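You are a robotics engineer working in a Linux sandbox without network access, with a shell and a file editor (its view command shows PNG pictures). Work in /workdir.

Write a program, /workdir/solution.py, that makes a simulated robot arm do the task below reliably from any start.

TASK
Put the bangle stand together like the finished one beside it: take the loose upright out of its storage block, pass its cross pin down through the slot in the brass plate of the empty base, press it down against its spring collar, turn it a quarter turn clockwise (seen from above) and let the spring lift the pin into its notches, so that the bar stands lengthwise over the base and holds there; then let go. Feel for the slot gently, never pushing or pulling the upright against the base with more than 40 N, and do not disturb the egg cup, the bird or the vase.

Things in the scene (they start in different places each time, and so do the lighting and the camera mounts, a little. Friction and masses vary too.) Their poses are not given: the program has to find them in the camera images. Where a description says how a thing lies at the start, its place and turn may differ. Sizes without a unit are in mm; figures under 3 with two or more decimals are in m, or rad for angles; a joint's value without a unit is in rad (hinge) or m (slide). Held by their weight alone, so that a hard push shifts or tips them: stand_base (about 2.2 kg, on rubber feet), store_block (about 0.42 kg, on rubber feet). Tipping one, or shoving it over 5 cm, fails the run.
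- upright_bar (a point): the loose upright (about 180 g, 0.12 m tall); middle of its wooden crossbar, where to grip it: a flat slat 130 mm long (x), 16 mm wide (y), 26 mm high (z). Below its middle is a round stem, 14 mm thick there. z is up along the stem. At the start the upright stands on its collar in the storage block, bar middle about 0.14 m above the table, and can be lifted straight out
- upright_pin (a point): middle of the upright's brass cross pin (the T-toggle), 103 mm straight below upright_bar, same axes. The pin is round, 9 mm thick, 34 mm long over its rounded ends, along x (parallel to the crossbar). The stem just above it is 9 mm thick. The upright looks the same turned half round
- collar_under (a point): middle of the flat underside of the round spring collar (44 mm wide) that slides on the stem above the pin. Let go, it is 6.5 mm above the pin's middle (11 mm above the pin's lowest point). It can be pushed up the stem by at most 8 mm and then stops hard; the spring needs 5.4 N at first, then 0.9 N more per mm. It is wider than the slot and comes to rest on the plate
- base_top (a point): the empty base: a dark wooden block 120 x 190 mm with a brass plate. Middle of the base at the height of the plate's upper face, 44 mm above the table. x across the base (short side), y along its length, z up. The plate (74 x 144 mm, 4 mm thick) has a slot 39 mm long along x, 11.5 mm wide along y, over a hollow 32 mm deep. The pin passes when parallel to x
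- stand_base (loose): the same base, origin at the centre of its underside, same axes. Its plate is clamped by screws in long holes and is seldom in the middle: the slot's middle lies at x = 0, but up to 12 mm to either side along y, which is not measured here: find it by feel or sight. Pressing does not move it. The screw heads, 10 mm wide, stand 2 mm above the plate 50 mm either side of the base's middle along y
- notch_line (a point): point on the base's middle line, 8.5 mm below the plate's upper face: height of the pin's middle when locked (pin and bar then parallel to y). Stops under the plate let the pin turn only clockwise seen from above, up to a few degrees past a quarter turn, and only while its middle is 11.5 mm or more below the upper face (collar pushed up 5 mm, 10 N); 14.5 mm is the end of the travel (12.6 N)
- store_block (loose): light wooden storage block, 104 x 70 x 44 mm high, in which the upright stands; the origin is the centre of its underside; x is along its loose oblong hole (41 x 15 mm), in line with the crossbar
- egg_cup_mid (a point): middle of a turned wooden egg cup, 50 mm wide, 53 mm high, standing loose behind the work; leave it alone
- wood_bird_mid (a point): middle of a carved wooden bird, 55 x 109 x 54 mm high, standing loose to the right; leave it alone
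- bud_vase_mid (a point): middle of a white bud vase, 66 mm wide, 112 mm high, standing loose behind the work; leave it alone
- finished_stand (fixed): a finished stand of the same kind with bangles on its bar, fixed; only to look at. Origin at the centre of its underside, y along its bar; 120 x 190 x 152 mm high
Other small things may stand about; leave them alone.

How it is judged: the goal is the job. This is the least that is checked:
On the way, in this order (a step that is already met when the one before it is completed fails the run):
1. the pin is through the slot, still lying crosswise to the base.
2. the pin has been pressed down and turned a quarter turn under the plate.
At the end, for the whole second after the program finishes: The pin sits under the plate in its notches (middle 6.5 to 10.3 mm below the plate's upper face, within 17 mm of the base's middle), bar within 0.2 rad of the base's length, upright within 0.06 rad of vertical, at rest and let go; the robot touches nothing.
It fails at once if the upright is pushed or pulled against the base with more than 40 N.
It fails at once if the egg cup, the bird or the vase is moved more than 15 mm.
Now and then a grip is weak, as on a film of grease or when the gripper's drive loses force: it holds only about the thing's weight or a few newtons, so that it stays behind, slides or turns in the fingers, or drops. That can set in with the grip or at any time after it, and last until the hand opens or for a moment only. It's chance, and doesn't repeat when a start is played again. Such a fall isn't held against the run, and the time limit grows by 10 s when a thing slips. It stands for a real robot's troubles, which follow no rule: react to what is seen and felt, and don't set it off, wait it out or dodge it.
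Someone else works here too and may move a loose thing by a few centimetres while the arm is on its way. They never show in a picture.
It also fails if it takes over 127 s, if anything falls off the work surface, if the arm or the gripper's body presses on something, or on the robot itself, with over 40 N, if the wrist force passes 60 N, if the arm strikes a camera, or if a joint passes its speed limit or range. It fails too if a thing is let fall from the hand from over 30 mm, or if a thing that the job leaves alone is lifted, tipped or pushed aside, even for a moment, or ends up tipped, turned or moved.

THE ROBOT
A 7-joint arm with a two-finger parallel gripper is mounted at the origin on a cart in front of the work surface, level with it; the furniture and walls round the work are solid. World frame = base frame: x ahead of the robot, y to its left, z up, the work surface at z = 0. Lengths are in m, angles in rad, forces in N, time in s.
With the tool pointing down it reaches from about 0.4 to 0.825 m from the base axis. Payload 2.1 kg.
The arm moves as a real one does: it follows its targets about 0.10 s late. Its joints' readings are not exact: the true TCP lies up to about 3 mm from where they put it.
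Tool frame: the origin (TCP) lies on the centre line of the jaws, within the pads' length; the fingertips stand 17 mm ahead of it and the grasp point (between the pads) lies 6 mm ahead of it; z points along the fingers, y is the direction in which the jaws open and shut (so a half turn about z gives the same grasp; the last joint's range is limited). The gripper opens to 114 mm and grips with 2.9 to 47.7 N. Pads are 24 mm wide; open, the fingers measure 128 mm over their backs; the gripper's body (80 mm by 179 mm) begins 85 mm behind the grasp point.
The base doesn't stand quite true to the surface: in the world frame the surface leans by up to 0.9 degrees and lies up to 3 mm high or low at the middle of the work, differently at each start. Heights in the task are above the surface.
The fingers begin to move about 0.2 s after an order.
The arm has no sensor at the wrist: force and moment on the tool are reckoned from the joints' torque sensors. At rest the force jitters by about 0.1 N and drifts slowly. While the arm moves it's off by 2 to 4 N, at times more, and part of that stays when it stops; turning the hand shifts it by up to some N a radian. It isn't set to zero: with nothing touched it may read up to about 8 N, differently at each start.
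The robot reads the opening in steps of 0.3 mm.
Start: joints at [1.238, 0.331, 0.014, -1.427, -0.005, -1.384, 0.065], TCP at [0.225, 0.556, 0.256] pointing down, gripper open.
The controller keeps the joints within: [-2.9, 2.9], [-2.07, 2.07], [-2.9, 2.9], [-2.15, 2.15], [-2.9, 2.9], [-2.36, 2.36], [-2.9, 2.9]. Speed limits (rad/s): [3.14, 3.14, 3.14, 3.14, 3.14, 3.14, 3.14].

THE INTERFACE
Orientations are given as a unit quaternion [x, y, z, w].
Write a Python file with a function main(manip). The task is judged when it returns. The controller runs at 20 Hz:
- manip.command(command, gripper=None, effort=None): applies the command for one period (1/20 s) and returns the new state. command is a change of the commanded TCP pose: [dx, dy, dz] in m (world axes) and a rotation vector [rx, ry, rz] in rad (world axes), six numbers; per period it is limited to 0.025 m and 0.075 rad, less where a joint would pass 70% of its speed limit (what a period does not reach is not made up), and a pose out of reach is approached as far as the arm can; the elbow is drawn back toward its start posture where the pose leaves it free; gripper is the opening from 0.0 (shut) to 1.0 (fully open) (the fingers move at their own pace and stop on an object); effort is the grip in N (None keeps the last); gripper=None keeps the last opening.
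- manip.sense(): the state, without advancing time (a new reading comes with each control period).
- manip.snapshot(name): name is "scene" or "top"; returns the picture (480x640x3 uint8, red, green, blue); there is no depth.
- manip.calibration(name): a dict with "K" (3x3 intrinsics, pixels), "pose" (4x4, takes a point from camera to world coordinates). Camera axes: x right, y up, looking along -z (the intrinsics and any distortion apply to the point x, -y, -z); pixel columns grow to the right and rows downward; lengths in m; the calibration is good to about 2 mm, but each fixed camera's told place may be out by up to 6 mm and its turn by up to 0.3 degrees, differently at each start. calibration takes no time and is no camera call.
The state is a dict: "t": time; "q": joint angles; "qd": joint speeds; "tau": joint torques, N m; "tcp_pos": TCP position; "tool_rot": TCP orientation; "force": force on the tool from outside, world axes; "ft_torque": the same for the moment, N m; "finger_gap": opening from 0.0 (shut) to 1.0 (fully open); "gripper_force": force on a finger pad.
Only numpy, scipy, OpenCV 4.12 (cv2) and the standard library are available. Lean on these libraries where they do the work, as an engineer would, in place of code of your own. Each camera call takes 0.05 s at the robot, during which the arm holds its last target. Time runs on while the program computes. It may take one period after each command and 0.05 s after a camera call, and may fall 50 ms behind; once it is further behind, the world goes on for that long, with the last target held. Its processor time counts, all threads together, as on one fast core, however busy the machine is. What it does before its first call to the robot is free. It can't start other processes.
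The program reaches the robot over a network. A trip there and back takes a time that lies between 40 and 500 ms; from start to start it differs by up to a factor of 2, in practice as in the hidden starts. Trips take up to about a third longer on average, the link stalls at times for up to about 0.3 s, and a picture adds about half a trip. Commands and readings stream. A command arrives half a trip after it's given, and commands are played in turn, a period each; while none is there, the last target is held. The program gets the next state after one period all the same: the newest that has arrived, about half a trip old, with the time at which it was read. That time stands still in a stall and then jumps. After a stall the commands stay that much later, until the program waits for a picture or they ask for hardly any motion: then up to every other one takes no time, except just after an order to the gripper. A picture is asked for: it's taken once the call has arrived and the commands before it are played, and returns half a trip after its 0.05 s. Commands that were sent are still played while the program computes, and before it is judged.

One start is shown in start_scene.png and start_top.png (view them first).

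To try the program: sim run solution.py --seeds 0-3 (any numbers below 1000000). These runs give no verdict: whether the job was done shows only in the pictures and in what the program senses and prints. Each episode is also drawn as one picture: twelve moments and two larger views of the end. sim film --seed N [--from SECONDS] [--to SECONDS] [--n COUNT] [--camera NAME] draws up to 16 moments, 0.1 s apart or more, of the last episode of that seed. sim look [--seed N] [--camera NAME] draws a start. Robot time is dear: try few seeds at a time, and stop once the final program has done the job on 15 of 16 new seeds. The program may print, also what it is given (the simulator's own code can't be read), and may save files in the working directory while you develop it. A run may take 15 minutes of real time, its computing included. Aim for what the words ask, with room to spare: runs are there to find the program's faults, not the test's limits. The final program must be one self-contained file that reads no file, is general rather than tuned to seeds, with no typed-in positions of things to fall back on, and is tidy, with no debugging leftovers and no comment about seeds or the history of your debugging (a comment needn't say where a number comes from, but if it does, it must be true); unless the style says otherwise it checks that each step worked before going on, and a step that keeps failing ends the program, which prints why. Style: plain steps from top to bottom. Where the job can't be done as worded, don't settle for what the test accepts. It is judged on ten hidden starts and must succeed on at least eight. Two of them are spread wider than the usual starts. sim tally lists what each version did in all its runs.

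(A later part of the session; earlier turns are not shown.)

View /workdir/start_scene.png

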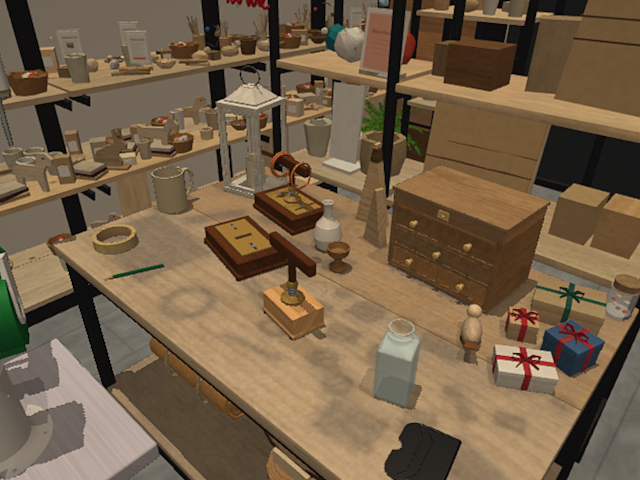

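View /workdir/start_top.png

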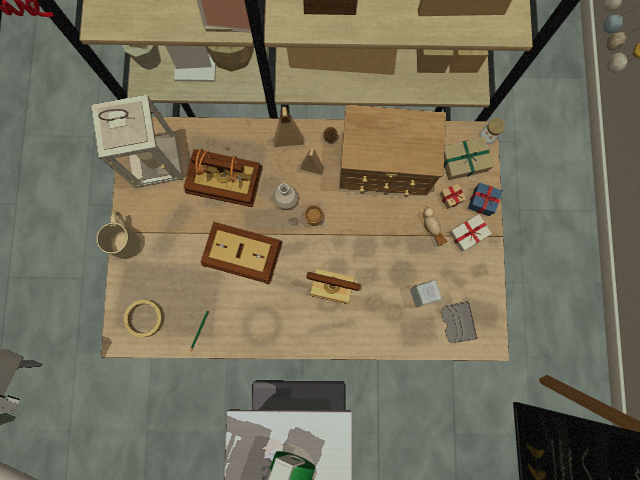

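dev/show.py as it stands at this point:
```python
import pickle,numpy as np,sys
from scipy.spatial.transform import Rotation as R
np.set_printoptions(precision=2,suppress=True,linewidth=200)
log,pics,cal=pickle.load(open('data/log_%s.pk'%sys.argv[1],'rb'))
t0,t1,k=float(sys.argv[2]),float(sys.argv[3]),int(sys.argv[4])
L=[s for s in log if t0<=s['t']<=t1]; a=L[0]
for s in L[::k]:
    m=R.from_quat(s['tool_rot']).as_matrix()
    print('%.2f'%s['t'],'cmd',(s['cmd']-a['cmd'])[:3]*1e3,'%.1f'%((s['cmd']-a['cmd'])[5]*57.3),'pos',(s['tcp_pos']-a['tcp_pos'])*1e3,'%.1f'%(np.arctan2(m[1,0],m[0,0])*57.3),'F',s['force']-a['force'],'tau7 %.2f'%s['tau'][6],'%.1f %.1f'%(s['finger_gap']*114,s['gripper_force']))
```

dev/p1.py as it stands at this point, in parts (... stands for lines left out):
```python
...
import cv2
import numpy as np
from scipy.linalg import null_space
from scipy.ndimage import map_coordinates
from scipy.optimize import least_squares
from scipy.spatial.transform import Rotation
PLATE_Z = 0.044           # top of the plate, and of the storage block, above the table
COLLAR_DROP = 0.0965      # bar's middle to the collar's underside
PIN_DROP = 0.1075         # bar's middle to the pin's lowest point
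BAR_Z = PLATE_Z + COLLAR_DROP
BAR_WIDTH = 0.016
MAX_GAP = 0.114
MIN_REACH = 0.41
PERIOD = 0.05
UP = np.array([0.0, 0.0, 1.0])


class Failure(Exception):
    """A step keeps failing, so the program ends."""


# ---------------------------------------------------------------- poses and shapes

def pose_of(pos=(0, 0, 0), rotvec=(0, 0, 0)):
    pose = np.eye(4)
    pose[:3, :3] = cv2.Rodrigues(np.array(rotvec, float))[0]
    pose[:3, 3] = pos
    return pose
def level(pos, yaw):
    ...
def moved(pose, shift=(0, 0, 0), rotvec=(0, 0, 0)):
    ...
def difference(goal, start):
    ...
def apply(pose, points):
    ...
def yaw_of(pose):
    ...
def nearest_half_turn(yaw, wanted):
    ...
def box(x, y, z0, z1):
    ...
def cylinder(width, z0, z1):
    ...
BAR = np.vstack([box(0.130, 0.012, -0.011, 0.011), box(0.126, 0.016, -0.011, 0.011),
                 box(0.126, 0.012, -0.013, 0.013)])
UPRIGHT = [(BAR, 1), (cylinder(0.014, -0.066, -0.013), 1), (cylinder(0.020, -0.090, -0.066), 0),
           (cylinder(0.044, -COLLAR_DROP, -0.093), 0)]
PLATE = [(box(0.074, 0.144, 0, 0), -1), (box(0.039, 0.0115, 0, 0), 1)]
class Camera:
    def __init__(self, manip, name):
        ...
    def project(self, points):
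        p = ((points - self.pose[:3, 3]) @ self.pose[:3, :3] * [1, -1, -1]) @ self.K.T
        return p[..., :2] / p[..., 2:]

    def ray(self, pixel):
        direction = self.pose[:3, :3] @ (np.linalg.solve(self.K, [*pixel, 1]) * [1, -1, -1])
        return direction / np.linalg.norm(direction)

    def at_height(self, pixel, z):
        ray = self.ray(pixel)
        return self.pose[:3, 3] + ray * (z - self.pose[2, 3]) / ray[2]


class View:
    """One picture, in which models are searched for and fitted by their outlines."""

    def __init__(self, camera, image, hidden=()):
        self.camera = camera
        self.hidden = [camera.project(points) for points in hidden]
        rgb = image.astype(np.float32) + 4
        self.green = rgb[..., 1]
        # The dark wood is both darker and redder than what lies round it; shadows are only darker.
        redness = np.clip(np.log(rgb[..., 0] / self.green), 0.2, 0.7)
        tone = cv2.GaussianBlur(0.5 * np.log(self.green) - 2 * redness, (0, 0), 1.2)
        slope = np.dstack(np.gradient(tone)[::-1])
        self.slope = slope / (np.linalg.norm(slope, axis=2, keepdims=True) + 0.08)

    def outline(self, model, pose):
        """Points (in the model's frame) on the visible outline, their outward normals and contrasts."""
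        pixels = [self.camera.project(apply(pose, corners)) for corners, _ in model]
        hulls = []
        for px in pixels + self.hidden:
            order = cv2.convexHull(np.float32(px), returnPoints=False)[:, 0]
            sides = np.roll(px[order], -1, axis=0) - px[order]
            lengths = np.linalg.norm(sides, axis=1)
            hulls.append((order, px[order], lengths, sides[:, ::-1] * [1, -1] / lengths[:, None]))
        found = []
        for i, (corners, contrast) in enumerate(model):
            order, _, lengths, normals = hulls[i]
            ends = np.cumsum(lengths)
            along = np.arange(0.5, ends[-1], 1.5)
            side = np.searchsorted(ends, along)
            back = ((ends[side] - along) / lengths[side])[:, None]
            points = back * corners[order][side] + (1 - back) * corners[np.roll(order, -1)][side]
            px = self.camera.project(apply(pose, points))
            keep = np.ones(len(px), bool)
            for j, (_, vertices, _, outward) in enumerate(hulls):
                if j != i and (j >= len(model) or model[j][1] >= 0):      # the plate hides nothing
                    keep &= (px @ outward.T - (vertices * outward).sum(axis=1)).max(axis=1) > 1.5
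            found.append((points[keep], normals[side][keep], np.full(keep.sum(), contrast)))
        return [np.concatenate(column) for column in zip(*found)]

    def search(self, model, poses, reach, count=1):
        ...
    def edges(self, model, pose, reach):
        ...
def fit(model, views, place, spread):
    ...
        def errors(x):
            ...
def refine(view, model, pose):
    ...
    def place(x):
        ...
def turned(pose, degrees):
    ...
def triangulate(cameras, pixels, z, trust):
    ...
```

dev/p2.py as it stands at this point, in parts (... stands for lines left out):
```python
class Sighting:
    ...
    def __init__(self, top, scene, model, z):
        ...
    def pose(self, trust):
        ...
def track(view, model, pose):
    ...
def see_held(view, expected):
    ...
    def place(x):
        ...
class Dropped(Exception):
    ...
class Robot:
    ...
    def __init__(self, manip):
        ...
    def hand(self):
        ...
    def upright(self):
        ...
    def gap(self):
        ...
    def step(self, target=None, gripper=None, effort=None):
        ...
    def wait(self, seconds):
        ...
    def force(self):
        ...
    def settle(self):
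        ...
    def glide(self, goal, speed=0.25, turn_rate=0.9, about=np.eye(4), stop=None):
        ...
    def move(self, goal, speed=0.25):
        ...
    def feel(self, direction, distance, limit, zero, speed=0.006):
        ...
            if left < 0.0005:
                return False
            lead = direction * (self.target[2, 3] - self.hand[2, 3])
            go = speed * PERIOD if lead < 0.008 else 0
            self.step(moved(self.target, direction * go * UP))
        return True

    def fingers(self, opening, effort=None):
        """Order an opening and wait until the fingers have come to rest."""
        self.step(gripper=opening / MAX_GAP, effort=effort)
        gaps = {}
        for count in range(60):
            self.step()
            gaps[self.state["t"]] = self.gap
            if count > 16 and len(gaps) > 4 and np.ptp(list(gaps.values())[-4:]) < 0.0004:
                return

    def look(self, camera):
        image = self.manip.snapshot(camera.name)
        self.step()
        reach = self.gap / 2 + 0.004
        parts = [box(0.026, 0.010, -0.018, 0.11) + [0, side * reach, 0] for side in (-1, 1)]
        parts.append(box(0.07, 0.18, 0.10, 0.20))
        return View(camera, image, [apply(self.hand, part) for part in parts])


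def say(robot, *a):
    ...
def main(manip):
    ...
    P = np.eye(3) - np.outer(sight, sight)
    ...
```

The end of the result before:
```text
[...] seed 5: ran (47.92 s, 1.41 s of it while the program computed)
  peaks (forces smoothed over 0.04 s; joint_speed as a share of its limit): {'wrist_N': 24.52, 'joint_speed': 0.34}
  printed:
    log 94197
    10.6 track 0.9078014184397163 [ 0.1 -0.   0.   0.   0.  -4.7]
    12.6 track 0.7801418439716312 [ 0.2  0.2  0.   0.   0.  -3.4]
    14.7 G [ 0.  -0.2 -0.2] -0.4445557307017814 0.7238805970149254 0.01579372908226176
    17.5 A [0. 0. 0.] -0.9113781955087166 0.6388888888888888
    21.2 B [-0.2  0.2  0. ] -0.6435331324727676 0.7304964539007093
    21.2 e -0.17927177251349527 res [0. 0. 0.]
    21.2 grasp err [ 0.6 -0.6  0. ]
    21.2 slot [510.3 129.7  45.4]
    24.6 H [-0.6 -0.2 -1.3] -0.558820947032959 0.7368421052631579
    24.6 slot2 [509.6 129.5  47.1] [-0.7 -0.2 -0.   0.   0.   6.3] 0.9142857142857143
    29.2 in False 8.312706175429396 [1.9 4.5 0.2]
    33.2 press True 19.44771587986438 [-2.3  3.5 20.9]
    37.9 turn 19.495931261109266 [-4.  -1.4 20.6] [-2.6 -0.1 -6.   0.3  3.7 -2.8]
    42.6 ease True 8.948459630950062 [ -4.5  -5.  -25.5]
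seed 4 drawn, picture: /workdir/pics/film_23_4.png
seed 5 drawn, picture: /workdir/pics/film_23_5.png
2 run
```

```bash
cd /workdir; python3 dev/show.py 69055 29.3 46.5 4; echo;  python3 dev/show.py 94197 37.5 43.5 4
```

View /workdir/pics/film_23_5.png

```text
29.30 cmd [0. 0. 0.] 0.0 pos [0. 0. 0.] -21.9 F [0. 0. 0.] tau7 -0.34 15.8 45.0
29.50 cmd [ 0.   0.  -1.2] 0.0 pos [ 0.58  0.1  -0.77] -21.9 F [-1.49  0.49 -0.82] tau7 -0.43 15.8 45.0
29.70 cmd [ 0.   0.  -2.4] 0.0 pos [ 0.58  0.11 -1.96] -21.9 F [-1.65  0.03 -1.76] tau7 -0.38 15.8 45.0
29.90 cmd [ 0.   0.  -3.6] 0.0 pos [ 0.32  0.05 -3.4 ] -21.9 F [-0.83 -0.51 -1.15] tau7 -0.40 15.8 45.0
30.10 cmd [ 0.   0.  -4.8] 0.0 pos [ 0.25  0.08 -4.65] -21.9 F [-0.54  1.1  -0.54] tau7 -0.44 15.8 45.0
30.29 cmd [ 0.  0. -6.] 0.0 pos [ 1.08  0.73 -5.82] -21.9 F [ 0.26  1.57 -1.23] tau7 -0.44 15.8 45.0
30.50 cmd [ 0.   0.  -7.2] 0.0 pos [ 1.51  0.85 -6.94] -21.8 F [ 0.31  3.14 -2.16] tau7 -0.50 15.8 45.0
30.70 cmd [ 0.   0.  -8.4] 0.0 pos [ 0.95  1.16 -8.06] -21.5 F [ 1.03  4.76 -1.38] tau7 -0.42 15.8 45.0
30.90 cmd [ 0.   0.  -9.6] 0.0 pos [ 0.62  1.22 -9.35] -21.7 F [ 0.56  4.57 -1.4 ] tau7 -0.44 15.8 45.0
31.10 cmd [  0.    0.  -10.8] 0.0 pos [  0.51   1.14 -10.55] -21.8 F [ 0.89  4.43 -1.39] tau7 -0.37 15.8 45.0
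31.30 cmd [  0.    0.  -10.8] 0.0 pos [  0.47   1.04 -11.75] -21.8 F [ 0.8   4.3  -1.21] tau7 -0.43 15.8 45.0
31.50 cmd [  0.    0.  -10.8] 0.0 pos [  0.37   0.88 -12.91] -21.9 F [ 0.55  3.65 -0.52] tau7 -0.26 15.8 45.0
31.70 cmd [  0.    0.  -10.8] 0.0 pos [  0.35   0.8  -12.97] -21.9 F [ 0.52  3.62 -0.49] tau7 -0.30 15.8 45.0
31.90 cmd [  0.    0.  -10.8] 0.0 pos [  0.32   0.72 -13.02] -21.9 F [ 0.55  3.77 -0.46] tau7 -0.33 15.8 45.0
32.09 cmd [  0.   0. -12.] 0.0 pos [  0.3    0.65 -13.08] -21.9 F [0.12 4.07 0.02] tau7 -0.38 15.8 45.0
32.30 cmd [  0.    0.  -13.2] 0.0 pos [  0.28   0.59 -13.2 ] -21.9 F [ 0.06  4.29 -0.63] tau7 -0.40 15.8 45.0
32.50 cmd [  0.    0.  -14.4] 0.0 pos [  0.37   0.49 -13.86] -22.0 F [ 0.11  5.06 -1.11] tau7 -0.36 15.8 45.0
32.70 cmd [  0.    0.  -15.6] 0.0 pos [  0.59   0.43 -14.62] -22.1 F [0.45 6.44 3.71] tau7 -0.45 15.8 45.0
32.90 cmd [  0.    0.  -16.8] 0.0 pos [  0.75   0.44 -14.94] -22.1 F [-0.87  6.17  6.73] tau7 -0.50 15.8 45.0
33.10 cmd [  0.   0. -18.] 0.0 pos [  0.8    0.46 -15.86] -22.1 F [-1.34  5.73  7.47] tau7 -0.51 15.8 45.0
33.30 cmd [  0.    0.  -19.2] 0.0 pos [  0.84   0.48 -16.8 ] -22.1 F [-0.86  6.09  8.3 ] tau7 -0.46 15.8 45.0
33.50 cmd [  0.    0.  -20.4] 0.0 pos [  0.88   0.49 -17.75] -22.1 F [-0.7   6.69  8.88] tau7 -0.50 15.8 45.0
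33.70 cmd [  0.    0.  -21.6] 0.0 pos [  0.91   0.51 -18.7 ] -22.1 F [-0.31  5.3   9.84] tau7 -0.41 15.8 45.0
33.89 cmd [  0.    0.  -22.8] 0.0 pos [  0.95   0.52 -19.61] -22.1 F [-0.28  5.7  11.09] tau7 -0.41 15.8 45.0
34.09 cmd [  0.   0. -24.] 0.0 pos [  0.97   0.54 -20.55] -22.1 F [-0.26  6.39 11.91] tau7 -0.40 15.8 45.0
34.30 cmd [  0.    0.  -25.2] 0.0 pos [  0.98   0.55 -21.48] -22.1 F [-0.68  6.18 13.13] tau7 -0.44 15.8 45.0
34.50 cmd [  0.    0.  -26.4] 0.0 pos [  0.98   0.56 -22.36] -22.1 F [-1.05  6.63 13.35] tau7 -0.42 15.8 45.0
34.70 cmd [  0.    0.  -27.6] 0.0 pos [  0.99   0.56 -22.93] -22.1 F [-1.07  6.47 16.06] tau7 -0.56 15.8 45.0
34.90 cmd [  0.    0.  -28.2] 0.0 pos [  1.     0.55 -22.99] -22.1 F [-1.15  6.62 18.54] tau7 -0.47 15.8 45.0
35.10 cmd [  0.    0.  -28.2] 0.0 pos [  1.11   0.54 -23.06] -22.1 F [-1.8   6.88 22.02] tau7 -0.38 15.8 45.0
35.30 cmd [  0.    0.  -28.2] 0.0 pos [  1.16   0.53 -23.07] -22.1 F [-2.56  6.74 22.94] tau7 -0.38 15.8 45.0
35.50 cmd [  0.    0.  -28.2] 0.0 pos [  1.15   0.53 -23.07] -22.1 F [-2.54  6.85 22.75] tau7 -0.51 15.8 45.0
35.70 cmd [  0.    0.  -28.2] 0.0 pos [  1.14   0.53 -23.07] -22.1 F [-2.63  6.7  22.52] tau7 -0.41 15.8 45.0
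35.90 cmd [  0.    0.  -28.2] 0.0 pos [  1.14   0.53 -23.06] -22.1 F [-2.71  6.83 22.6 ] tau7 -0.48 15.8 45.0
36.10 cmd [ -0.   -0.  -28.2] -0.2 pos [  1.13   0.53 -23.06] -22.1 F [-2.67  7.05 22.51] tau7 -0.50 15.8 45.0
36.30 cmd [ -0.01  -0.02 -28.2 ] -1.7 pos [  1.14   0.53 -23.08] -22.1 F [-2.52  7.05 23.02] tau7 -0.47 15.8 45.0
36.50 cmd [ -0.02  -0.05 -28.2 ] -4.6 pos [  1.12   0.53 -23.08] -22.2 F [-2.13  6.92 23.28] tau7 -0.30 15.8 45.0
36.70 cmd [ -0.05  -0.09 -28.2 ] -8.8 pos [  1.24   0.43 -23.11] -23.3 F [-1.75  7.05 23.52] tau7 -0.25 15.8 45.0
36.90 cmd [ -0.08  -0.15 -28.2 ] -14.3 pos [  1.6    0.22 -23.1 ] -26.2 F [-0.27  6.99 23.46] tau7 -0.27 15.8 45.0
37.10 cmd [ -0.13  -0.2  -28.2 ] -20.8 pos [  2.08  -0.05 -23.1 ] -30.6 F [-0.31  7.34 21.45] tau7 -0.40 15.8 45.0
37.27 cmd [ -0.19  -0.26 -28.2 ] -28.0 pos [  2.55  -0.31 -23.1 ] -35.1 F [-1.37  7.75 23.5 ] tau7 -0.29 15.8 44.9
37.50 cmd [ -0.27  -0.32 -28.2 ] -35.8 pos [  3.29  -0.74 -23.11] -42.5 F [ 0.16  6.57 22.83] tau7 -0.26 15.8 44.9
37.69 cmd [ -0.35  -0.36 -28.2 ] -44.0 pos [  3.47  -0.85 -23.11] -44.4 F [ 0.85  7.49 21.48] tau7 -0.35 15.8 44.9
37.90 cmd [ -0.44  -0.4  -28.2 ] -52.1 pos [  4.07  -1.22 -23.11] -51.2 F [ 0.39  5.05 21.56] tau7 -0.18 15.8 44.9
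38.10 cmd [ -0.53  -0.42 -28.2 ] -60.1 pos [  4.46  -1.54 -23.1 ] -59.1 F [ 2.83  6.25 22.57] tau7 -0.25 15.8 44.9
38.30 cmd [ -0.62  -0.42 -28.2 ] -67.5 pos [  4.78  -1.83 -23.08] -67.3 F [ 2.39  5.72 21.79] tau7 -0.20 15.8 44.9
38.50 cmd [ -0.7   -0.42 -28.2 ] -74.2 pos [  5.1   -2.11 -23.07] -75.4 F [ 4.38  7.04 19.89] tau7 -0.35 15.8 44.9
38.69 cmd [ -0.76  -0.41 -28.2 ] -79.9 pos [  5.38  -2.35 -23.06] -82.9 F [ 4.48  6.09 18.67] tau7 -0.27 15.8 44.9
38.89 cmd [ -0.81  -0.39 -28.2 ] -84.5 pos [  5.05  -2.3  -23.07] -90.2 F [ 4.6   7.46 18.02] tau7 -0.26 15.8 45.0
39.10 cmd [ -0.85  -0.38 -28.2 ] -87.7 pos [  4.35  -2.03 -23.1 ] -96.9 F [ 7.69  5.99 22.75] tau7 -0.27 15.8 45.0
39.30 cmd [ -0.87  -0.38 -28.2 ] -89.6 pos [  3.73  -1.79 -23.11] -102.3 F [ 4.66  4.69 21.21] tau7 -0.15 15.8 45.0
39.50 cmd [ -0.88  -0.37 -28.2 ] -90.0 pos [  3.16  -1.59 -23.11] -106.6 F [ 5.83  5.2  21.23] tau7 -0.12 15.8 45.0
39.70 cmd [ -0.88  -0.37 -28.2 ] -90.0 pos [  2.71  -1.47 -23.11] -109.6 F [ 6.6   5.51 22.52] tau7 -0.23 15.8 45.0
39.90 cmd [ -0.88  -0.37 -28.2 ] -90.0 pos [  2.56  -1.23 -23.12] -111.1 F [ 5.96  5.22 21.76] tau7 -0.25 15.8 45.0
40.10 cmd [ -0.88  -0.37 -28.2 ] -90.0 pos [  2.64  -1.16 -23.13] -111.3 F [ 5.01  5.25 22.63] tau7 -0.06 15.8 45.0
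40.29 cmd [ -0.88  -0.37 -28.2 ] -90.0 pos [  2.64  -1.16 -23.12] -111.3 F [ 5.08  5.16 22.61] tau7 -0.09 15.8 45.0
40.50 cmd [ -0.88  -0.37 -28.2 ] -90.0 pos [  2.63  -1.16 -23.12] -111.3 F [ 5.25  5.   22.5 ] tau7 -0.06 15.8 45.0
40.70 cmd [ -0.88  -0.37 -27.9 ] -90.0 pos [  2.63  -1.16 -23.12] -111.3 F [ 5.38  5.12 22.56] tau7 -0.12 15.8 45.0
40.90 cmd [ -0.88  -0.37 -26.7 ] -90.0 pos [  2.63  -1.15 -23.12] -111.3 F [ 5.63  4.94 22.44] tau7 -0.18 15.8 45.0
41.09 cmd [ -0.88  -0.37 -25.5 ] -90.0 pos [  2.63  -1.15 -23.11] -111.3 F [ 5.37  5.09 22.42] tau7 -0.09 15.8 45.0
41.30 cmd [ -0.88  -0.37 -24.3 ] -90.0 pos [  2.6   -1.15 -23.11] -111.3 F [ 5.67  5.07 21.97] tau7 -0.16 15.8 45.0
41.50 cmd [ -0.88  -0.37 -23.1 ] -90.0 pos [  2.57  -1.14 -23.06] -111.3 F [ 6.    4.55 18.96] tau7 -0.09 15.8 45.0
41.70 cmd [ -0.88  -0.37 -21.9 ] -90.0 pos [  2.56  -1.14 -23.  ] -111.4 F [ 6.4   4.09 16.33] tau7 -0.17 15.8 45.0
41.90 cmd [ -0.88  -0.37 -20.7 ] -90.0 pos [  2.41  -1.13 -22.93] -111.4 F [ 7.75  3.27 13.16] tau7 -0.20 15.8 45.0
42.10 cmd [ -0.88  -0.37 -19.5 ] -90.0 pos [  2.22  -1.14 -22.83] -111.5 F [ 7.61  3.99 10.76] tau7 -0.13 15.8 45.0
42.30 cmd [ -0.88  -0.37 -18.3 ] -90.0 pos [  2.11  -1.15 -22.14] -111.5 F [ 8.48  3.69 10.31] tau7 -0.30 15.8 45.0
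42.49 cmd [ -0.88  -0.37 -17.1 ] -90.0 pos [  2.02  -1.18 -21.34] -111.5 F [9.07 3.43 9.51] tau7 -0.28 15.8 45.0
42.70 cmd [ -0.88  -0.37 -15.9 ] -90.0 pos [  1.91  -1.21 -20.49] -111.5 F [9.51 3.39 9.23] tau7 -0.22 15.8 45.0
42.90 cmd [ -0.88  -0.37 -14.7 ] -90.0 pos [  1.8   -1.24 -19.69] -111.5 F [10.58  3.58  8.01] tau7 -0.39 15.8 45.0
43.10 cmd [ -0.88  -0.37 -13.5 ] -90.0 pos [  1.67  -1.27 -18.9 ] -111.6 F [11.45  3.78  6.76] tau7 -0.36 15.8 45.0
43.30 cmd [ -0.88  -0.37 -12.3 ] -90.0 pos [  1.49  -1.29 -18.14] -111.6 F [11.08  3.8   4.69] tau7 -0.35 15.8 45.0
43.50 cmd [ -0.88  -0.37 -11.1 ] -90.0 pos [  1.15  -1.23 -17.42] -111.6 F [10.88  4.25  4.18] tau7 -0.35 15.8 45.0
43.70 cmd [-0.88 -0.37 -9.9 ] -90.0 pos [  0.84  -1.1  -16.8 ] -111.6 F [10.76  4.93  2.82] tau7 -0.33 15.8 45.0
43.90 cmd [-0.88 -0.37 -8.7 ] -90.0 pos [  0.7   -1.03 -16.63] -111.6 F [12.    4.28 -0.36] tau7 -0.37 15.8 45.0
44.10 cmd [-0.88 -0.37 -7.5 ] -90.0 pos [  0.57  -0.98 -16.52] -111.6 F [13.6   4.68 -3.89] tau7 -0.35 15.8 45.0
44.30 cmd [-0.88 -0.37 -7.2 ] -90.0 pos [  0.45  -0.96 -16.43] -111.6 F [13.75  4.89 -6.9 ] tau7 -0.35 15.8 45.0
44.50 cmd [-0.88 -0.37 -7.2 ] -90.0 pos [  0.32  -0.93 -16.34] -111.7 F [14.48  4.98 -9.87] tau7 -0.39 15.8 45.0
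44.70 cmd [-0.88 -0.37 -7.2 ] -90.0 pos [ -1.03  -1.66 -16.26] -111.7 F [ 13.41   4.08 -11.16] tau7 -0.32 15.8 45.0
44.90 cmd [-0.88 -0.37 -7.2 ] -90.0 pos [ -1.44  -1.98 -16.25] -111.7 F [ 12.67   3.84 -11.18] tau7 -0.37 15.8 45.0
45.10 cmd [-0.88 -0.37 -7.2 ] -90.0 pos [ -1.4   -1.97 -16.24] -111.7 F [ 12.44   4.   -11.58] tau7 -0.36 15.8 45.0
45.29 cmd [-0.88 -0.37 -7.2 ] -90.0 pos [ -1.37  -1.97 -16.23] -111.7 F [ 11.97   3.63 -12.06] tau7 -0.26 15.8 45.0
45.50 cmd [-0.88 -0.37 -7.2 ] -90.0 pos [ -1.33  -1.96 -16.22] -111.7 F [ 12.09   3.52 -12.17] tau7 -0.36 15.8 45.0
45.70 cmd [-0.88 -0.37 -7.2 ] -90.0 pos [ -1.31  -1.95 -16.21] -111.7 F [ 11.73   3.34 -12.52] tau7 -0.35 15.8 45.0
45.90 cmd [-0.88 -0.37 -7.2 ] -90.0 pos [ -1.28  -1.94 -16.21] -111.7 F [ 11.42   3.44 -12.59] tau7 -0.35 15.8 45.0
46.10 cmd [-0.88 -0.37 -7.2 ] -90.0 pos [ -4.74  -6.11 -14.03] -111.8 F [ 5.63  0.74 -1.24] tau7 -0.18 22.1 0.0
46.30 cmd [-0.88 -0.37 -7.2 ] -90.0 pos [ -3.28  -5.13 -11.58] -112.1 F [ 5.39 -0.5   0.39] tau7 -0.23 48.2 0.0
46.50 cmd [-0.88 -0.37 -7.2 ] -90.0 pos [ -1.79  -2.23 -10.06] -112.0 F [ 4.84 -1.53 -0.65] tau7 -0.14 68.9 0.0

37.53 cmd [0. 0. 0.] 0.0 pos [0. 0. 0.] -115.8 F [0. 0. 0.] tau7 -1.94 15.8 45.0
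37.74 cmd [0. 0. 0.] 0.0 pos [-0.  0.  0.] -115.8 F [ 0.11 -0.2  -0.1 ] tau7 -1.99 15.8 45.0
37.94 cmd [0.  0.  0.3] 0.0 pos [0.   0.01 0.  ] -115.8 F [-0.03 -0.04 -0.28] tau7 -1.99 15.8 45.0
38.13 cmd [0.  0.  1.5] 0.0 pos [0.   0.01 0.  ] -115.8 F [-0.    0.13  0.07] tau7 -1.91 15.8 45.0
38.34 cmd [0.  0.  2.7] 0.0 pos [-0.01  0.    0.01] -115.8 F [ 0.31 -0.05 -0.4 ] tau7 -1.86 15.8 45.0
38.54 cmd [0.  0.  3.9] 0.0 pos [-0.07  0.    0.05] -115.9 F [ 0.49 -0.42 -2.49] tau7 -1.96 15.8 45.0
38.74 cmd [0.  0.  5.1] 0.0 pos [-0.12  0.02  0.1 ] -115.9 F [ 1.2  -0.59 -5.74] tau7 -2.01 15.8 45.0
38.93 cmd [0.  0.  6.3] 0.0 pos [-0.21  0.04  0.17] -115.9 F [ 2.32 -0.53 -8.9 ] tau7 -2.11 15.8 45.0
39.13 cmd [0.  0.  7.5] 0.0 pos [-0.33  0.06  0.25] -116.0 F [  3.4   -0.41 -11.82] tau7 -2.12 15.8 45.0
39.33 cmd [0.  0.  8.7] 0.0 pos [-0.41  0.05  0.92] -116.0 F [  3.     0.24 -12.76] tau7 -2.08 15.8 45.0
39.54 cmd [0.  0.  9.9] 0.0 pos [-0.49  0.03  1.75] -116.0 F [  3.74   0.26 -13.52] tau7 -2.03 15.8 45.0
39.73 cmd [ 0.   0.  11.1] 0.0 pos [-0.58  0.01  2.5 ] -116.0 F [  3.7    0.68 -14.11] tau7 -2.05 15.8 45.0
39.93 cmd [ 0.   0.  12.3] 0.0 pos [-0.67 -0.01  3.27] -116.0 F [  4.55   0.98 -14.54] tau7 -1.95 15.8 45.0
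40.13 cmd [ 0.   0.  13.5] 0.0 pos [-0.78 -0.03  4.03] -116.0 F [  5.12   0.89 -15.35] tau7 -2.04 15.8 45.0
40.33 cmd [ 0.   0.  14.7] 0.0 pos [-0.86 -0.03  4.89] -116.0 F [  5.25   1.15 -15.22] tau7 -1.99 15.8 45.0
40.54 cmd [ 0.   0.  15.9] 0.0 pos [-0.95 -0.03  5.81] -116.0 F [  5.9    0.7  -16.29] tau7 -2.06 15.8 45.0
40.74 cmd [ 0.   0.  17.1] 0.0 pos [-1.09  0.01  6.41] -116.0 F [  6.53   1.33 -18.45] tau7 -2.02 15.8 45.0
40.94 cmd [ 0.   0.  18.3] 0.0 pos [-1.18  0.02  6.52] -116.0 F [  6.95   1.3  -20.95] tau7 -1.98 15.8 45.0
41.14 cmd [ 0.   0.  19.5] 0.0 pos [-1.42 -0.07  6.63] -116.0 F [  8.78   1.43 -23.17] tau7 -2.02 15.8 45.0
41.33 cmd [ 0.   0.  20.7] 0.0 pos [-1.59 -0.1   6.71] -116.0 F [ 10.     1.95 -26.04] tau7 -1.97 15.8 45.0
41.54 cmd [ 0.  0. 21.] 0.0 pos [-3.46 -1.51  6.76] -116.0 F [  8.59   0.72 -30.51] tau7 -1.83 15.8 45.0
41.74 cmd [ 0.  0. 21.] 0.0 pos [-4.29 -2.07  6.82] -116.1 F [  8.05   0.9  -32.23] tau7 -1.74 15.8 45.0
41.93 cmd [ 0.  0. 21.] 0.0 pos [-5.66 -2.88  6.93] -116.1 F [  7.12  -0.01 -36.97] tau7 -1.68 15.8 45.0
42.14 cmd [ 0.  0. 21.] 0.0 pos [-9.17 -3.8   8.24] -116.5 F [  0.41  -3.09 -43.4 ] tau7 -2.05 15.8 45.0
42.34 cmd [ 0.  0. 21.] 0.0 pos [-7.55 -3.05  9.95] -115.9 F [  0.54  -4.17 -46.15] tau7 -2.11 15.8 45.0
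42.53 cmd [ 0.  0. 21.] 0.0 pos [-5.65 -1.06 12.85] -115.9 F [ -0.41  -3.46 -46.14] tau7 -1.97 15.8 45.0
42.74 cmd [ 0.  0. 21.] 0.0 pos [-2.3  -0.18 14.6 ] -116.0 F [  0.29  -2.34 -45.29] tau7 -1.83 15.8 45.0
42.94 cmd [ 0.  0. 21.] 0.0 pos [-3.19 -0.16 14.81] -116.0 F [  1.54  -2.93 -46.24] tau7 -1.96 15.8 45.0
43.13 cmd [ 0.  0. 21.] 0.0 pos [-4.28 -0.51 14.89] -116.0 F [  0.86  -3.11 -45.94] tau7 -1.89 16.1 14.8
43.34 cmd [ 0.  0. 21.] 0.0 pos [ 4.26  0.44 24.34] -115.9 F [  1.12  -4.04 -21.53] tau7 -2.03 39.3 0.0
```

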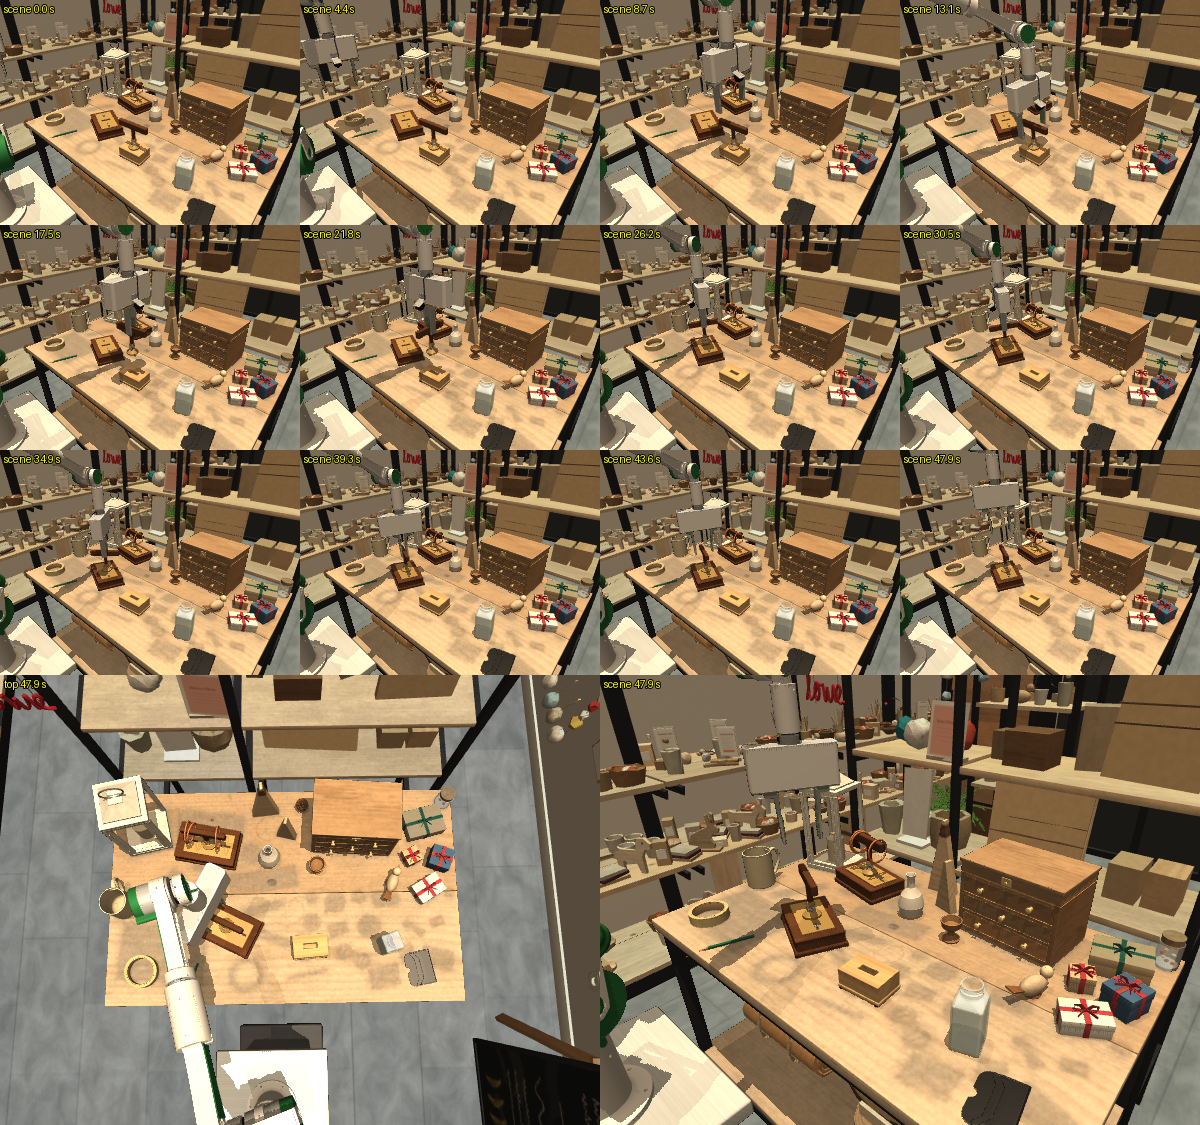

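```bash
cd /workdir; python3 - <<'E'
s=open('dev/p2.py').read()
s=s[:s.index('def say(')]
open('dev/p2.py','w').write(s)
s=open('dev/p1.py').read()
s=s.replace("PERIOD = 0.05\n","""PERIOD = 0.05
CARRY_Z = PIN_DROP + 0.130
HOVER = 0.025
NOTCH_RISE = 0.0063
GRIP_FORCE = 45.0
FEEL_FORCE = 6.0
PRESS_FORCE = 15.0
TRIES = 4
""")
open('dev/p1.py','w').write(s)
E
cat > dev/p3.py <<'E'
# ---------------------------------------------------------------- the steps

def report(robot, text):
    print(f"{robot.state['t']:5.1f} s  {text}")


def wrist_friendly(pose, lead):
    """The pose or its half turn, whichever has its yaw nearer to `lead` past the arm's bearing."""
    return level(pose[:3, 3], nearest_half_turn(yaw_of(pose), np.arctan2(pose[1, 3], pose[0, 3]) + lead))


def survey(robot):
    """Find the empty base's plate and the standing upright in both cameras."""
    for _ in range(TRIES):
        top, scene = robot.look(robot.top), robot.look(robot.scene)
        plate, loose = Sighting(top, scene, PLATE, PLATE_Z), Sighting(top, scene, UPRIGHT, BAR_Z)
        if plate.quality > 0.7 and loose.quality > 0.6:
            return plate, loose
    raise Failure("the empty base or the loose upright is not to be seen")


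def reach_for(robot, bar):
    """Bring the open fingers round the bar, looking on the way down in case it has been moved."""
    for height in (0.05, 0.0):
        for _ in range(TRIES):
            robot.move(moved(bar, height * UP), 0.12)
            seen, quality = track(robot.look(robot.scene), UPRIGHT, bar)
            if quality < 0.45:
                continue
            change = np.abs(difference(seen, bar))
            if change[:2].max() < 0.002 and change[5] < 0.06:
                break
            report(robot, f"the upright has moved {1000 * np.hypot(*change[:2]):.0f} mm q{quality:.2f}")
            bar = seen
        else:
            raise Failure("lost sight of the upright while reaching for it")
    return bar


def close_on(robot, width):
    """Close the fingers; true if they hold something of this width firmly."""
    robot.fingers(0, GRIP_FORCE)
    return abs(robot.gap - width) < 0.002 and robot.state["gripper_force"] > GRIP_FORCE / 2


def let_go(robot, opening=0.06):
    robot.grip = None
    robot.fingers(opening)


def take(robot, bar):
    """Grip the bar and lift the upright off its collar, the pin still in the block.
    Returns the shift at which the camera saw it in the hand, and the bar's direction then."""
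    robot.move(moved(bar, (CARRY_Z - BAR_Z) * UP))
    for _ in range(TRIES):
        bar = reach_for(robot, bar)
        if close_on(robot, BAR_WIDTH):
            robot.grip = np.eye(4)
            before, _, quality = see_held(robot.look(robot.scene), robot.upright)
            robot.glide(moved(bar, 0.007 * UP), 0.03)
            robot.wait(0.3)
            after, swing, q2 = see_held(robot.look(robot.scene), robot.upright)
            print('G',before*1e3,after*1e3,swing*57.3,quality,q2)
            if quality > 0.4 and np.linalg.norm(after - before) < 0.0025 and abs(swing) < 0.06:
                return before, robot.hand[:3, 0]
            robot.move(bar, 0.03)
        report(robot, "the grip did not hold; gripping again")
        let_go(robot, MAX_GAP)
    raise Failure("could not get a firm grip on the bar")


def carry(robot, goal):
    """Take the upright over everything on the table and down to goal."""
    about = robot.grip
    here = robot.target @ about
    robot.glide(moved(here, (CARRY_Z - here[2, 3]) * UP), 0.15, about=about)
    robot.glide(moved(goal, (CARRY_Z - goal[2, 3]) * UP), about=about)
    robot.move(goal @ np.linalg.inv(about), 0.15)


def hover_over(slot):
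    return moved(slot, (PIN_DROP + HOVER) * UP)


def gauge(robot, loose, slot, shift_at_block, axis_at_block):
    """Look at the upright before and after a quarter turn of the hand. That tells where along the bar
    the hand holds it, and with that each camera's error against the arm."""
    carry(robot, moved(hover_over(slot), rotvec=np.pi / 2 * UP))
    first, swing, q1 = see_held(robot.look(robot.scene), robot.upright)
    first_axis = robot.hand[:3, 0]
    robot.move(hover_over(slot))
    view = robot.look(robot.scene)
    second, swing2, q2 = see_held(view, robot.upright)
    lever = robot.scene.across(robot.hand[:3, 3]) @ (robot.hand[:3, 0] - first_axis)
    along = lever @ (second - first) / (lever @ lever)
    rest = second - first - along * lever
    print('A',first*1e3,second*1e3,'e',along*1e3,'res',rest*1e3,swing*57.3,swing2*57.3,q1,q2)
    if np.linalg.norm(rest) > 0.002 or abs(along) > 0.012:      # it slipped in between
        along = 0.0
    robot.grip = pose_of([along, 0, 0])
    stood = robot.scene.at_height(loose.pixels[1], BAR_Z)
    robot.scene.pose[:3, 3] -= shift_at_block - along * robot.scene.across(stood) @ axis_at_block
    stood = robot.scene.at_height(loose.pixels[1], BAR_Z)
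    robot.top.pose[:3, 3] += stood - robot.top.at_height(loose.pixels[0], BAR_Z)
    return view


def check_grip(robot, view):
    """Compare the upright with where the hand should be holding it. A clear difference is a slip and
    goes into the grip; a slight one is the camera's, and is returned."""
    shift, swing, quality = see_held(view, robot.upright)
    print('H',shift*1e3,swing*57.3,quality)
    if quality < 0.35:
        report(robot, "the upright is hard to make out in the hand")
        return np.zeros(3)
    if abs(swing) > 0.025:
        robot.grip = robot.grip @ pose_of(rotvec=[0, swing, 0])
    if np.linalg.norm(shift) < 0.0035:
        return shift
    axes = robot.scene.across(robot.hand[:3, 3]) @ robot.hand[:3, [0, 2]]
    along, up = np.linalg.solve(axes.T @ axes + np.diag([0.1, 0]), axes.T @ shift)
    robot.grip = moved(robot.grip, [along, 0, up])
    report(robot, f"the upright has slid {1000 * up:.0f} mm in the fingers")
    return np.zeros(3)


def pin_depth(robot, slot):
    """How far the pin's lowest point is below the plate's upper face."""
    return slot[2, 3] + PIN_DROP - robot.upright[2, 3]


def aim(robot, slot, view):
    """Hovering over the base, find the slot where it is now."""
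    for _ in range(TRIES):
        view.hide([apply(robot.upright, corners) for corners, _ in UPRIGHT])
        seen, quality = track(view, PLATE, slot)
        change = difference(seen, slot)
        print('aim',change*1e3,quality)
        if quality > 0.55:
            if abs(change[5]) < 0.025:          # the view from above gave the better yaw
                seen = level(seen[:3, 3], yaw_of(slot))
            slot = seen
            if np.linalg.norm(change[:2]) < 0.008:
                return slot
            report(robot, f"the base has moved {1000 * np.linalg.norm(change[:2]):.0f} mm")
        robot.move(hover_over(slot) @ np.linalg.inv(robot.grip), 0.1)
        view = robot.look(robot.scene)
    raise Failure("lost sight of the base's plate")


def insert(robot, plate, slot, view):
    """Feel the pin down into the slot. Returns the slot's pose and the force read with nothing touched."""
    robot.scene.pose[:3, 3] -= check_grip(robot, view)
    slot = moved(slot, (plate.pose(0.2)[2, 3] - slot[2, 3]) * UP)
    for dx, dy in ((0, 0), (0, 0), (0, 0.004), (0, -0.004), (0.004, 0), (-0.004, 0)):
        slot = aim(robot, slot, view)
        robot.move(slot @ pose_of([dx, dy, PIN_DROP + 0.005]) @ np.linalg.inv(robot.grip), 0.08)
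        zero = robot.force()
        robot.feel_down(0.0105, FEEL_FORCE, zero)
        check_grip(robot, robot.look(robot.scene))
        depth = pin_depth(robot, slot)
        print('depth',depth*1e3,robot.force()-zero)
        if depth > 0.006:
            report(robot, "the pin is through the slot")
            return slot @ pose_of([dx, dy, 0]), zero
        report(robot, "the pin met the plate; aiming again")
        slot = moved(slot, -np.clip(depth, -0.004, 0.004) * UP)
        robot.move(hover_over(slot) @ np.linalg.inv(robot.grip), 0.05)
        view = robot.look(robot.scene)
        check_grip(robot, view)
    raise Failure("could not find the slot")


def press_and_turn(robot, slot, zero):
    """Press the spring home, turn until the bar is lengthwise, and follow the spring up."""
    if not robot.feel_down(0.025 - pin_depth(robot, slot), PRESS_FORCE, zero, 0.005):
        return "the bar slid in the fingers under the spring's push"
    robot.wait(0.6)
    bottom = robot.upright[2, 3]
    print('press',pin_depth(robot, slot)*1e3,robot.force()-zero,difference(robot.target,robot.hand)*1e3)
    if pin_depth(robot, slot) < 0.014:
        return "the upright did not go down far enough"
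    pressed = robot.target @ robot.grip
    pressed[2, 3] = max(pressed[2, 3], bottom - 0.004)
    robot.glide(pressed, 0.02, about=robot.grip)

    twist = robot.state["tau"][6]
    locked = level(pressed[:3, 3], yaw_of(slot) - np.pi / 2)
    if not robot.glide(locked, turn_rate=0.6, about=robot.grip,
                       stop=lambda: abs(robot.state["tau"][6] - twist) > 0.9):
        robot.glide(robot.hand, 0.02)
        return "the pin would not turn"
    robot.wait(0.8)
    print('turn',pin_depth(robot, slot)*1e3,robot.force()-zero,difference(robot.target,robot.hand)*1e3)

    robot.glide(moved(locked, (bottom + NOTCH_RISE - locked[2, 3]) * UP), 0.008, about=robot.grip)
    robot.wait(0.8)
    print('rise',(robot.upright[2, 3] - bottom)*1e3,robot.force()-zero,difference(robot.target,robot.hand)*1e3)
    if robot.upright[2, 3] - bottom < 0.004:
        return "the pin did not rise into the notches"
    return None


def see_in_slot(robot, slot, yaw):
    """The yaw of the upright standing free in the slot, last known to be near `yaw`."""
    expected = level(slot[:3, 3] + (COLLAR_DROP - 0.002) * UP, yaw)
    view = robot.look(robot.scene)
    guesses = [view.search(UPRIGHT, turned(expected, degrees), 7)[0] for degrees in ([0], range(-24, 97, 6))]
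    seen, quality = max((refine(view, UPRIGHT, guess) for guess in guesses), key=lambda result: result[1])
    print('in slot',difference(seen,expected)*1e3,quality)
    if quality < 0.4:
        raise Failure("the upright is not to be seen standing in the slot")
    return yaw_of(seen)


def lock(robot, slot, zero):
    """Lock the pin and let go, gripping afresh whenever that has not worked."""
    for _ in range(TRIES):
        trouble = press_and_turn(robot, slot, zero) if robot.grip is not None else "the grip did not hold"
        let_go(robot)
        robot.move(level(slot[:3, 3] + (COLLAR_DROP + 0.06) * UP, yaw_of(robot.hand)), 0.1)
        yaw = see_in_slot(robot, slot, yaw_of(robot.hand))
        if trouble is None and abs(np.cos(yaw - yaw_of(slot))) < 0.08:
            return
        report(robot, f"{trouble or 'the bar is not lengthwise'}; gripping again")
        robot.move(level(slot[:3, 3] + (COLLAR_DROP + 0.06) * UP, yaw))
        robot.move(level(slot[:3, 3] + (COLLAR_DROP - 0.002) * UP, yaw), 0.1)
        zero = robot.force()
        if close_on(robot, BAR_WIDTH):
            robot.grip = np.eye(4)
    raise Failure("could not lock the pin in its notches")


def main(manip):
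    np.set_printoptions(precision=1, suppress=True, legacy='1.25', formatter={'float': '{:.1f}'.format})
    robot = Robot(manip)
    try:
        plate, loose = survey(robot)
        bar = wrist_friendly(loose.pose(1.5), 1.0)
        bar[2, 3] = BAR_Z
        robot.scene.pose[:3, 3] += bar[:3, 3] - robot.scene.at_height(loose.pixels[1], BAR_Z)
        seen_in_hand = take(robot, bar)
        report(robot, "holding the upright")
        slot = wrist_friendly(plate.pose(1.5), 0.0)
        view = gauge(robot, loose, slot, *seen_in_hand)
        slot, zero = insert(robot, plate, slot, view)
        lock(robot, slot, zero)
        report(robot, "done: the upright is locked and let go")
    except Failure as why:
        report(robot, f"stopped: {why}")
    except Dropped:
        report(robot, "dropped")
        robot.glide(moved(robot.target, (0.26 - robot.target[2, 3]) * UP))
        robot.move(robot.park)
        robot.look(robot.top), robot.look(robot.scene)
E
python3 - <<'E'
s=open('dev/p2.py').read()
a=s.index('    def feel('); b=s.index('    def fingers(')
s=s[:a]+'''    def feel_down(self, distance, limit, zero, speed=0.006):
        """Creep down until the hand has gone `distance` or is pushed back by `limit` newtons more than
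        the reading `zero`. Returns whether it was. Readings come late, so the target never leads far."""
        end = self.hand[2, 3] - distance
        for _ in range(int((distance / speed + 4) / PERIOD)):
            if self.state["force"][2] - zero[2] > limit:
                return True
            if self.hand[2, 3] < end:
                return False
            leading = self.hand[2, 3] - self.target[2, 3] > 0.009
            self.step(self.target if leading else moved(self.target, -speed * PERIOD * UP))
        return True

'''+s[b:]
s=s.replace("        return View(camera, image, [apply(self.hand, part) for part in parts])","        view = View(camera, image)\n        view.hide([apply(self.hand, part) for part in parts])\n        return view")
open('dev/p2.py','w').write(s)
s=open('dev/p1.py').read()
s=s.replace("image, hidden=()):","image):").replace("[camera.project(points) for points in hidden]","[]")
s=s.replace("    def outline(",'''    def hide(self, parts):
        """Take no notice of what lies behind these convex parts, given by their corners in the world."""
        self.hidden += [self.camera.project(corners) for corners in parts]

    def outline(''')
s=s.replace("    def at_height(",'''    def across(self, point):
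        """The matrix that keeps of a shift at this point what the camera can see."""
        ray = self.ray(self.project(point))
        return np.eye(3) - np.outer(ray, ray)

    def at_height(''')
open('dev/p1.py','w').write(s)
E
cat dev/p1.py <(echo; echo) dev/p2.py dev/p3.py dev/wrap.py > dev/try.py; sim run dev/try.py --seeds 0-3
```

```text
seed 0: ran (30.42 s, 1.44 s of it while the program computed)
  peaks (forces smoothed over 0.04 s; joint_speed as a share of its limit): {'wrist_N': 2.58, 'joint_speed': 0.33}
  printed:
    log 30007
    G [1.3 -0.4 1.5] [1.1 -0.2 1.4] -0.7347358489290643 0.7 0.7480916030534351
     15.4 s  holding the upright
    A [1.2 1.6 5.3] [3.5 -0.0 4.9] e 2.0191223057210594 res [-0.1 -0.1 -0.2] -0.788947950191181 0.08252654677000835 0.8160919540229885 0.826530612244898
    H [-0.8 2.1 3.4] 0.1034887110744298 0.81
     24.3 s  the upright has slid 4 mm in the fingers
    aim [-5.3 -3.0 0.0 0.0 0.0 -6.3] 0.5132743362831859
    aim [-5.3 -3.1 0.0 0.0 0.0 -5.6] 0.5089285714285714
    aim [-5.2 -3.0 0.0 0.0 0.0 -3.3] 0.5089285714285714
    aim [-5.2 -3.1 0.0 0.0 0.0 -4.1] 0.5089285714285714
     28.9 s  stopped: lost sight of the base's plate
seed 1: ran (45.45 s, 1.67 s of it while the program computed)
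  peaks (forces smoothed over 0.04 s; joint_speed as a share of its limit): {'wrist_N': 20.28, 'joint_speed': 0.32}
  printed:
    log 97871
    G [0.2 0.3 0.7] [0.0 0.2 0.4] 0.06468764551362625 0.75 0.6730769230769231
     14.4 s  holding the upright
    A [-1.8 1.3 -1.0] [-3.5 3.7 -0.8] e -2.169343274569306 res [-0.1 -0.0 -0.1] -0.9199717575516048 0.12324640053408258 0.5681818181818182 0.6459627329192547
    H [-1.4 0.7 -1.0] 0.11212267565122604 0.6049382716049383
    aim [2.2 -4.8 -0.0 0.0 0.0 13.6] 0.8452380952380952
    H [0.1 0.3 0.3] 0.33728864820024756 0.6709677419354839
    depth 8.604472646457639 [1.1 0.2 -0.7]
     29.2 s  the pin is through the slot
    press 19.41171328272326 [-3.6 2.1 21.7] [-1.4 0.8 -4.6 4.3 2.4 -3.3]
    turn 19.449994849818324 [0.7 9.7 20.8] [-3.1 1.6 -4.0 6.4 4.6 -14.5]
    rise 5.161511830759053 [0.5 9.0 6.7] [-2.6 1.4 1.0 3.8 4.4 -10.4]
    in slot [4.2 -0.8 0.0 0.0 0.0 -4.6] 0.625
     43.9 s  done: the upright is locked and let go
seed 2: ran (45.41 s, 1.28 s of it while the program computed)
  peaks (forces smoothed over 0.04 s; joint_speed as a share of its limit): {'wrist_N': 23.38, 'joint_speed': 0.38}; upsets: ['stand_base was moved 19 mm at 17.7 s']
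  printed:
    log 49203
    G [-0.2 0.0 -0.3] [0.2 0.3 0.7] -1.0020667670434513 0.782608695652174 0.7857142857142857
     14.2 s  holding the upright
    A [0.7 -1.3 -0.5] [-2.3 1.7 -0.8] e -3.136050839940983 res [0.1 0.3 0.4] -1.2193015697290064 -0.6788652914487129 0.710691823899371 0.7333333333333333
    H [-0.3 0.3 -0.1] -0.7214682696375251 0.7019230769230769
    aim [16.2 -10.1 -0.0 0.0 0.0 8.8] 0.7125
     23.4 s  the base has moved 19 mm
    aim [-0.5 -0.2 0.0 0.0 0.0 -2.5] 0.7
    H [-0.4 -0.6 -1.0] -0.37958382453263617 0.65625
    depth 7.925402141914839 [0.9 0.8 1.2]
     29.3 s  the pin is through the slot
    press 17.48311257515453 [-4.3 4.6 21.7] [-0.5 0.2 -4.7 0.6 0.7 -0.3]
    turn 17.56058346866257 [-4.2 7.4 24.0] [-1.7 0.3 -3.9 0.1 1.8 -10.0]
    rise 4.787802156869386 [-3.3 2.8 5.4] [-1.2 -0.2 1.3 -0.6 0.1 -0.3]
    in slot [2.3 -0.6 0.0 0.0 0.0 -32.2] 0.686046511627907
     43.9 s  done: the upright is locked and let go
seed 3: ran (57.94 s, 1.18 s of it while the program computed)
  peaks (forces smoothed over 0.04 s; joint_speed as a share of its limit): {'wrist_N': 20.07, 'joint_speed': 0.32}; upsets: ['stand_base was moved 25 mm at 3.9 s']
  printed:
    log 28089
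    G [-1.2 0.9 -0.8] [-2.3 1.8 -1.4] 0.28481610191683226 0.45454545454545453 0.4838709677419355
     15.4 s  holding the upright
    A [0.7 -1.0 -1.1] [3.6 -4.3 -3.9] e 3.8892539698159028 res [-0.8 -0.3 -1.8] -0.4436333258062843 -0.28956010737679 0.603448275862069 0.6124031007751938
    H [0.5 -1.3 -2.0] -0.30007698451433024 0.68
    aim [-12.6 24.1 0.0 0.0 0.0 -1.9] 0.7070707070707071
     23.9 s  the base has moved 27 mm
    aim [-1.5 -1.4 0.0 0.0 0.0 2.4] 0.7789473684210526
    H [0.3 0.0 0.5] -0.6444915155285458 0.628099173553719
    depth 0.47233798699419793 [-1.6 0.0 13.1]
     29.6 s  the pin met the plate; aiming again
    H [0.2 0.0 0.3] -0.5537504381968203 0.6557377049180327
    aim [0.3 0.9 0.0 0.0 0.0 -4.0] 0.7708333333333334
    H [0.2 0.1 0.5] -0.4250111013001493 0.6033057851239669
    depth 0.015523865982691731 [-0.8 0.7 12.3]
     35.2 s  the pin met the plate; aiming again
    H [0.3 -0.0 0.4] -0.48996419681647774 0.6639344262295082
    aim [-0.1 -0.3 0.0 0.0 0.0 -2.5] 0.75
    H [0.2 0.2 0.7] -0.48361572649083584 0.6
    depth 7.7324751164395416 [-0.7 5.8 0.6]
     41.5 s  the pin is through the slot
    press 18.830800785833464 [-5.1 7.6 19.5] [-1.6 0.2 -5.6 -0.7 4.2 0.8]
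    turn 18.77045948425457 [-5.0 6.2 19.1] [-3.3 1.1 -4.1 0.0 6.0 1.8]
    rise 5.455295249101461 [-2.2 7.6 3.7] [-3.1 1.1 0.7 0.5 4.2 3.5]
    in slot [1.8 -0.5 0.0 0.0 0.0 -14.8] 0.6593406593406593
     56.4 s  done: the upright is locked and let go
seed 0 drawn, picture: /workdir/pics/film_27_0.png
seed 1 drawn, picture: /workdir/pics/film_27_1.png
seed 2 drawn, picture: /workdir/pics/film_27_2.png
seed 3 drawn, picture: /workdir/pics/film_27_3.png
4 run
```

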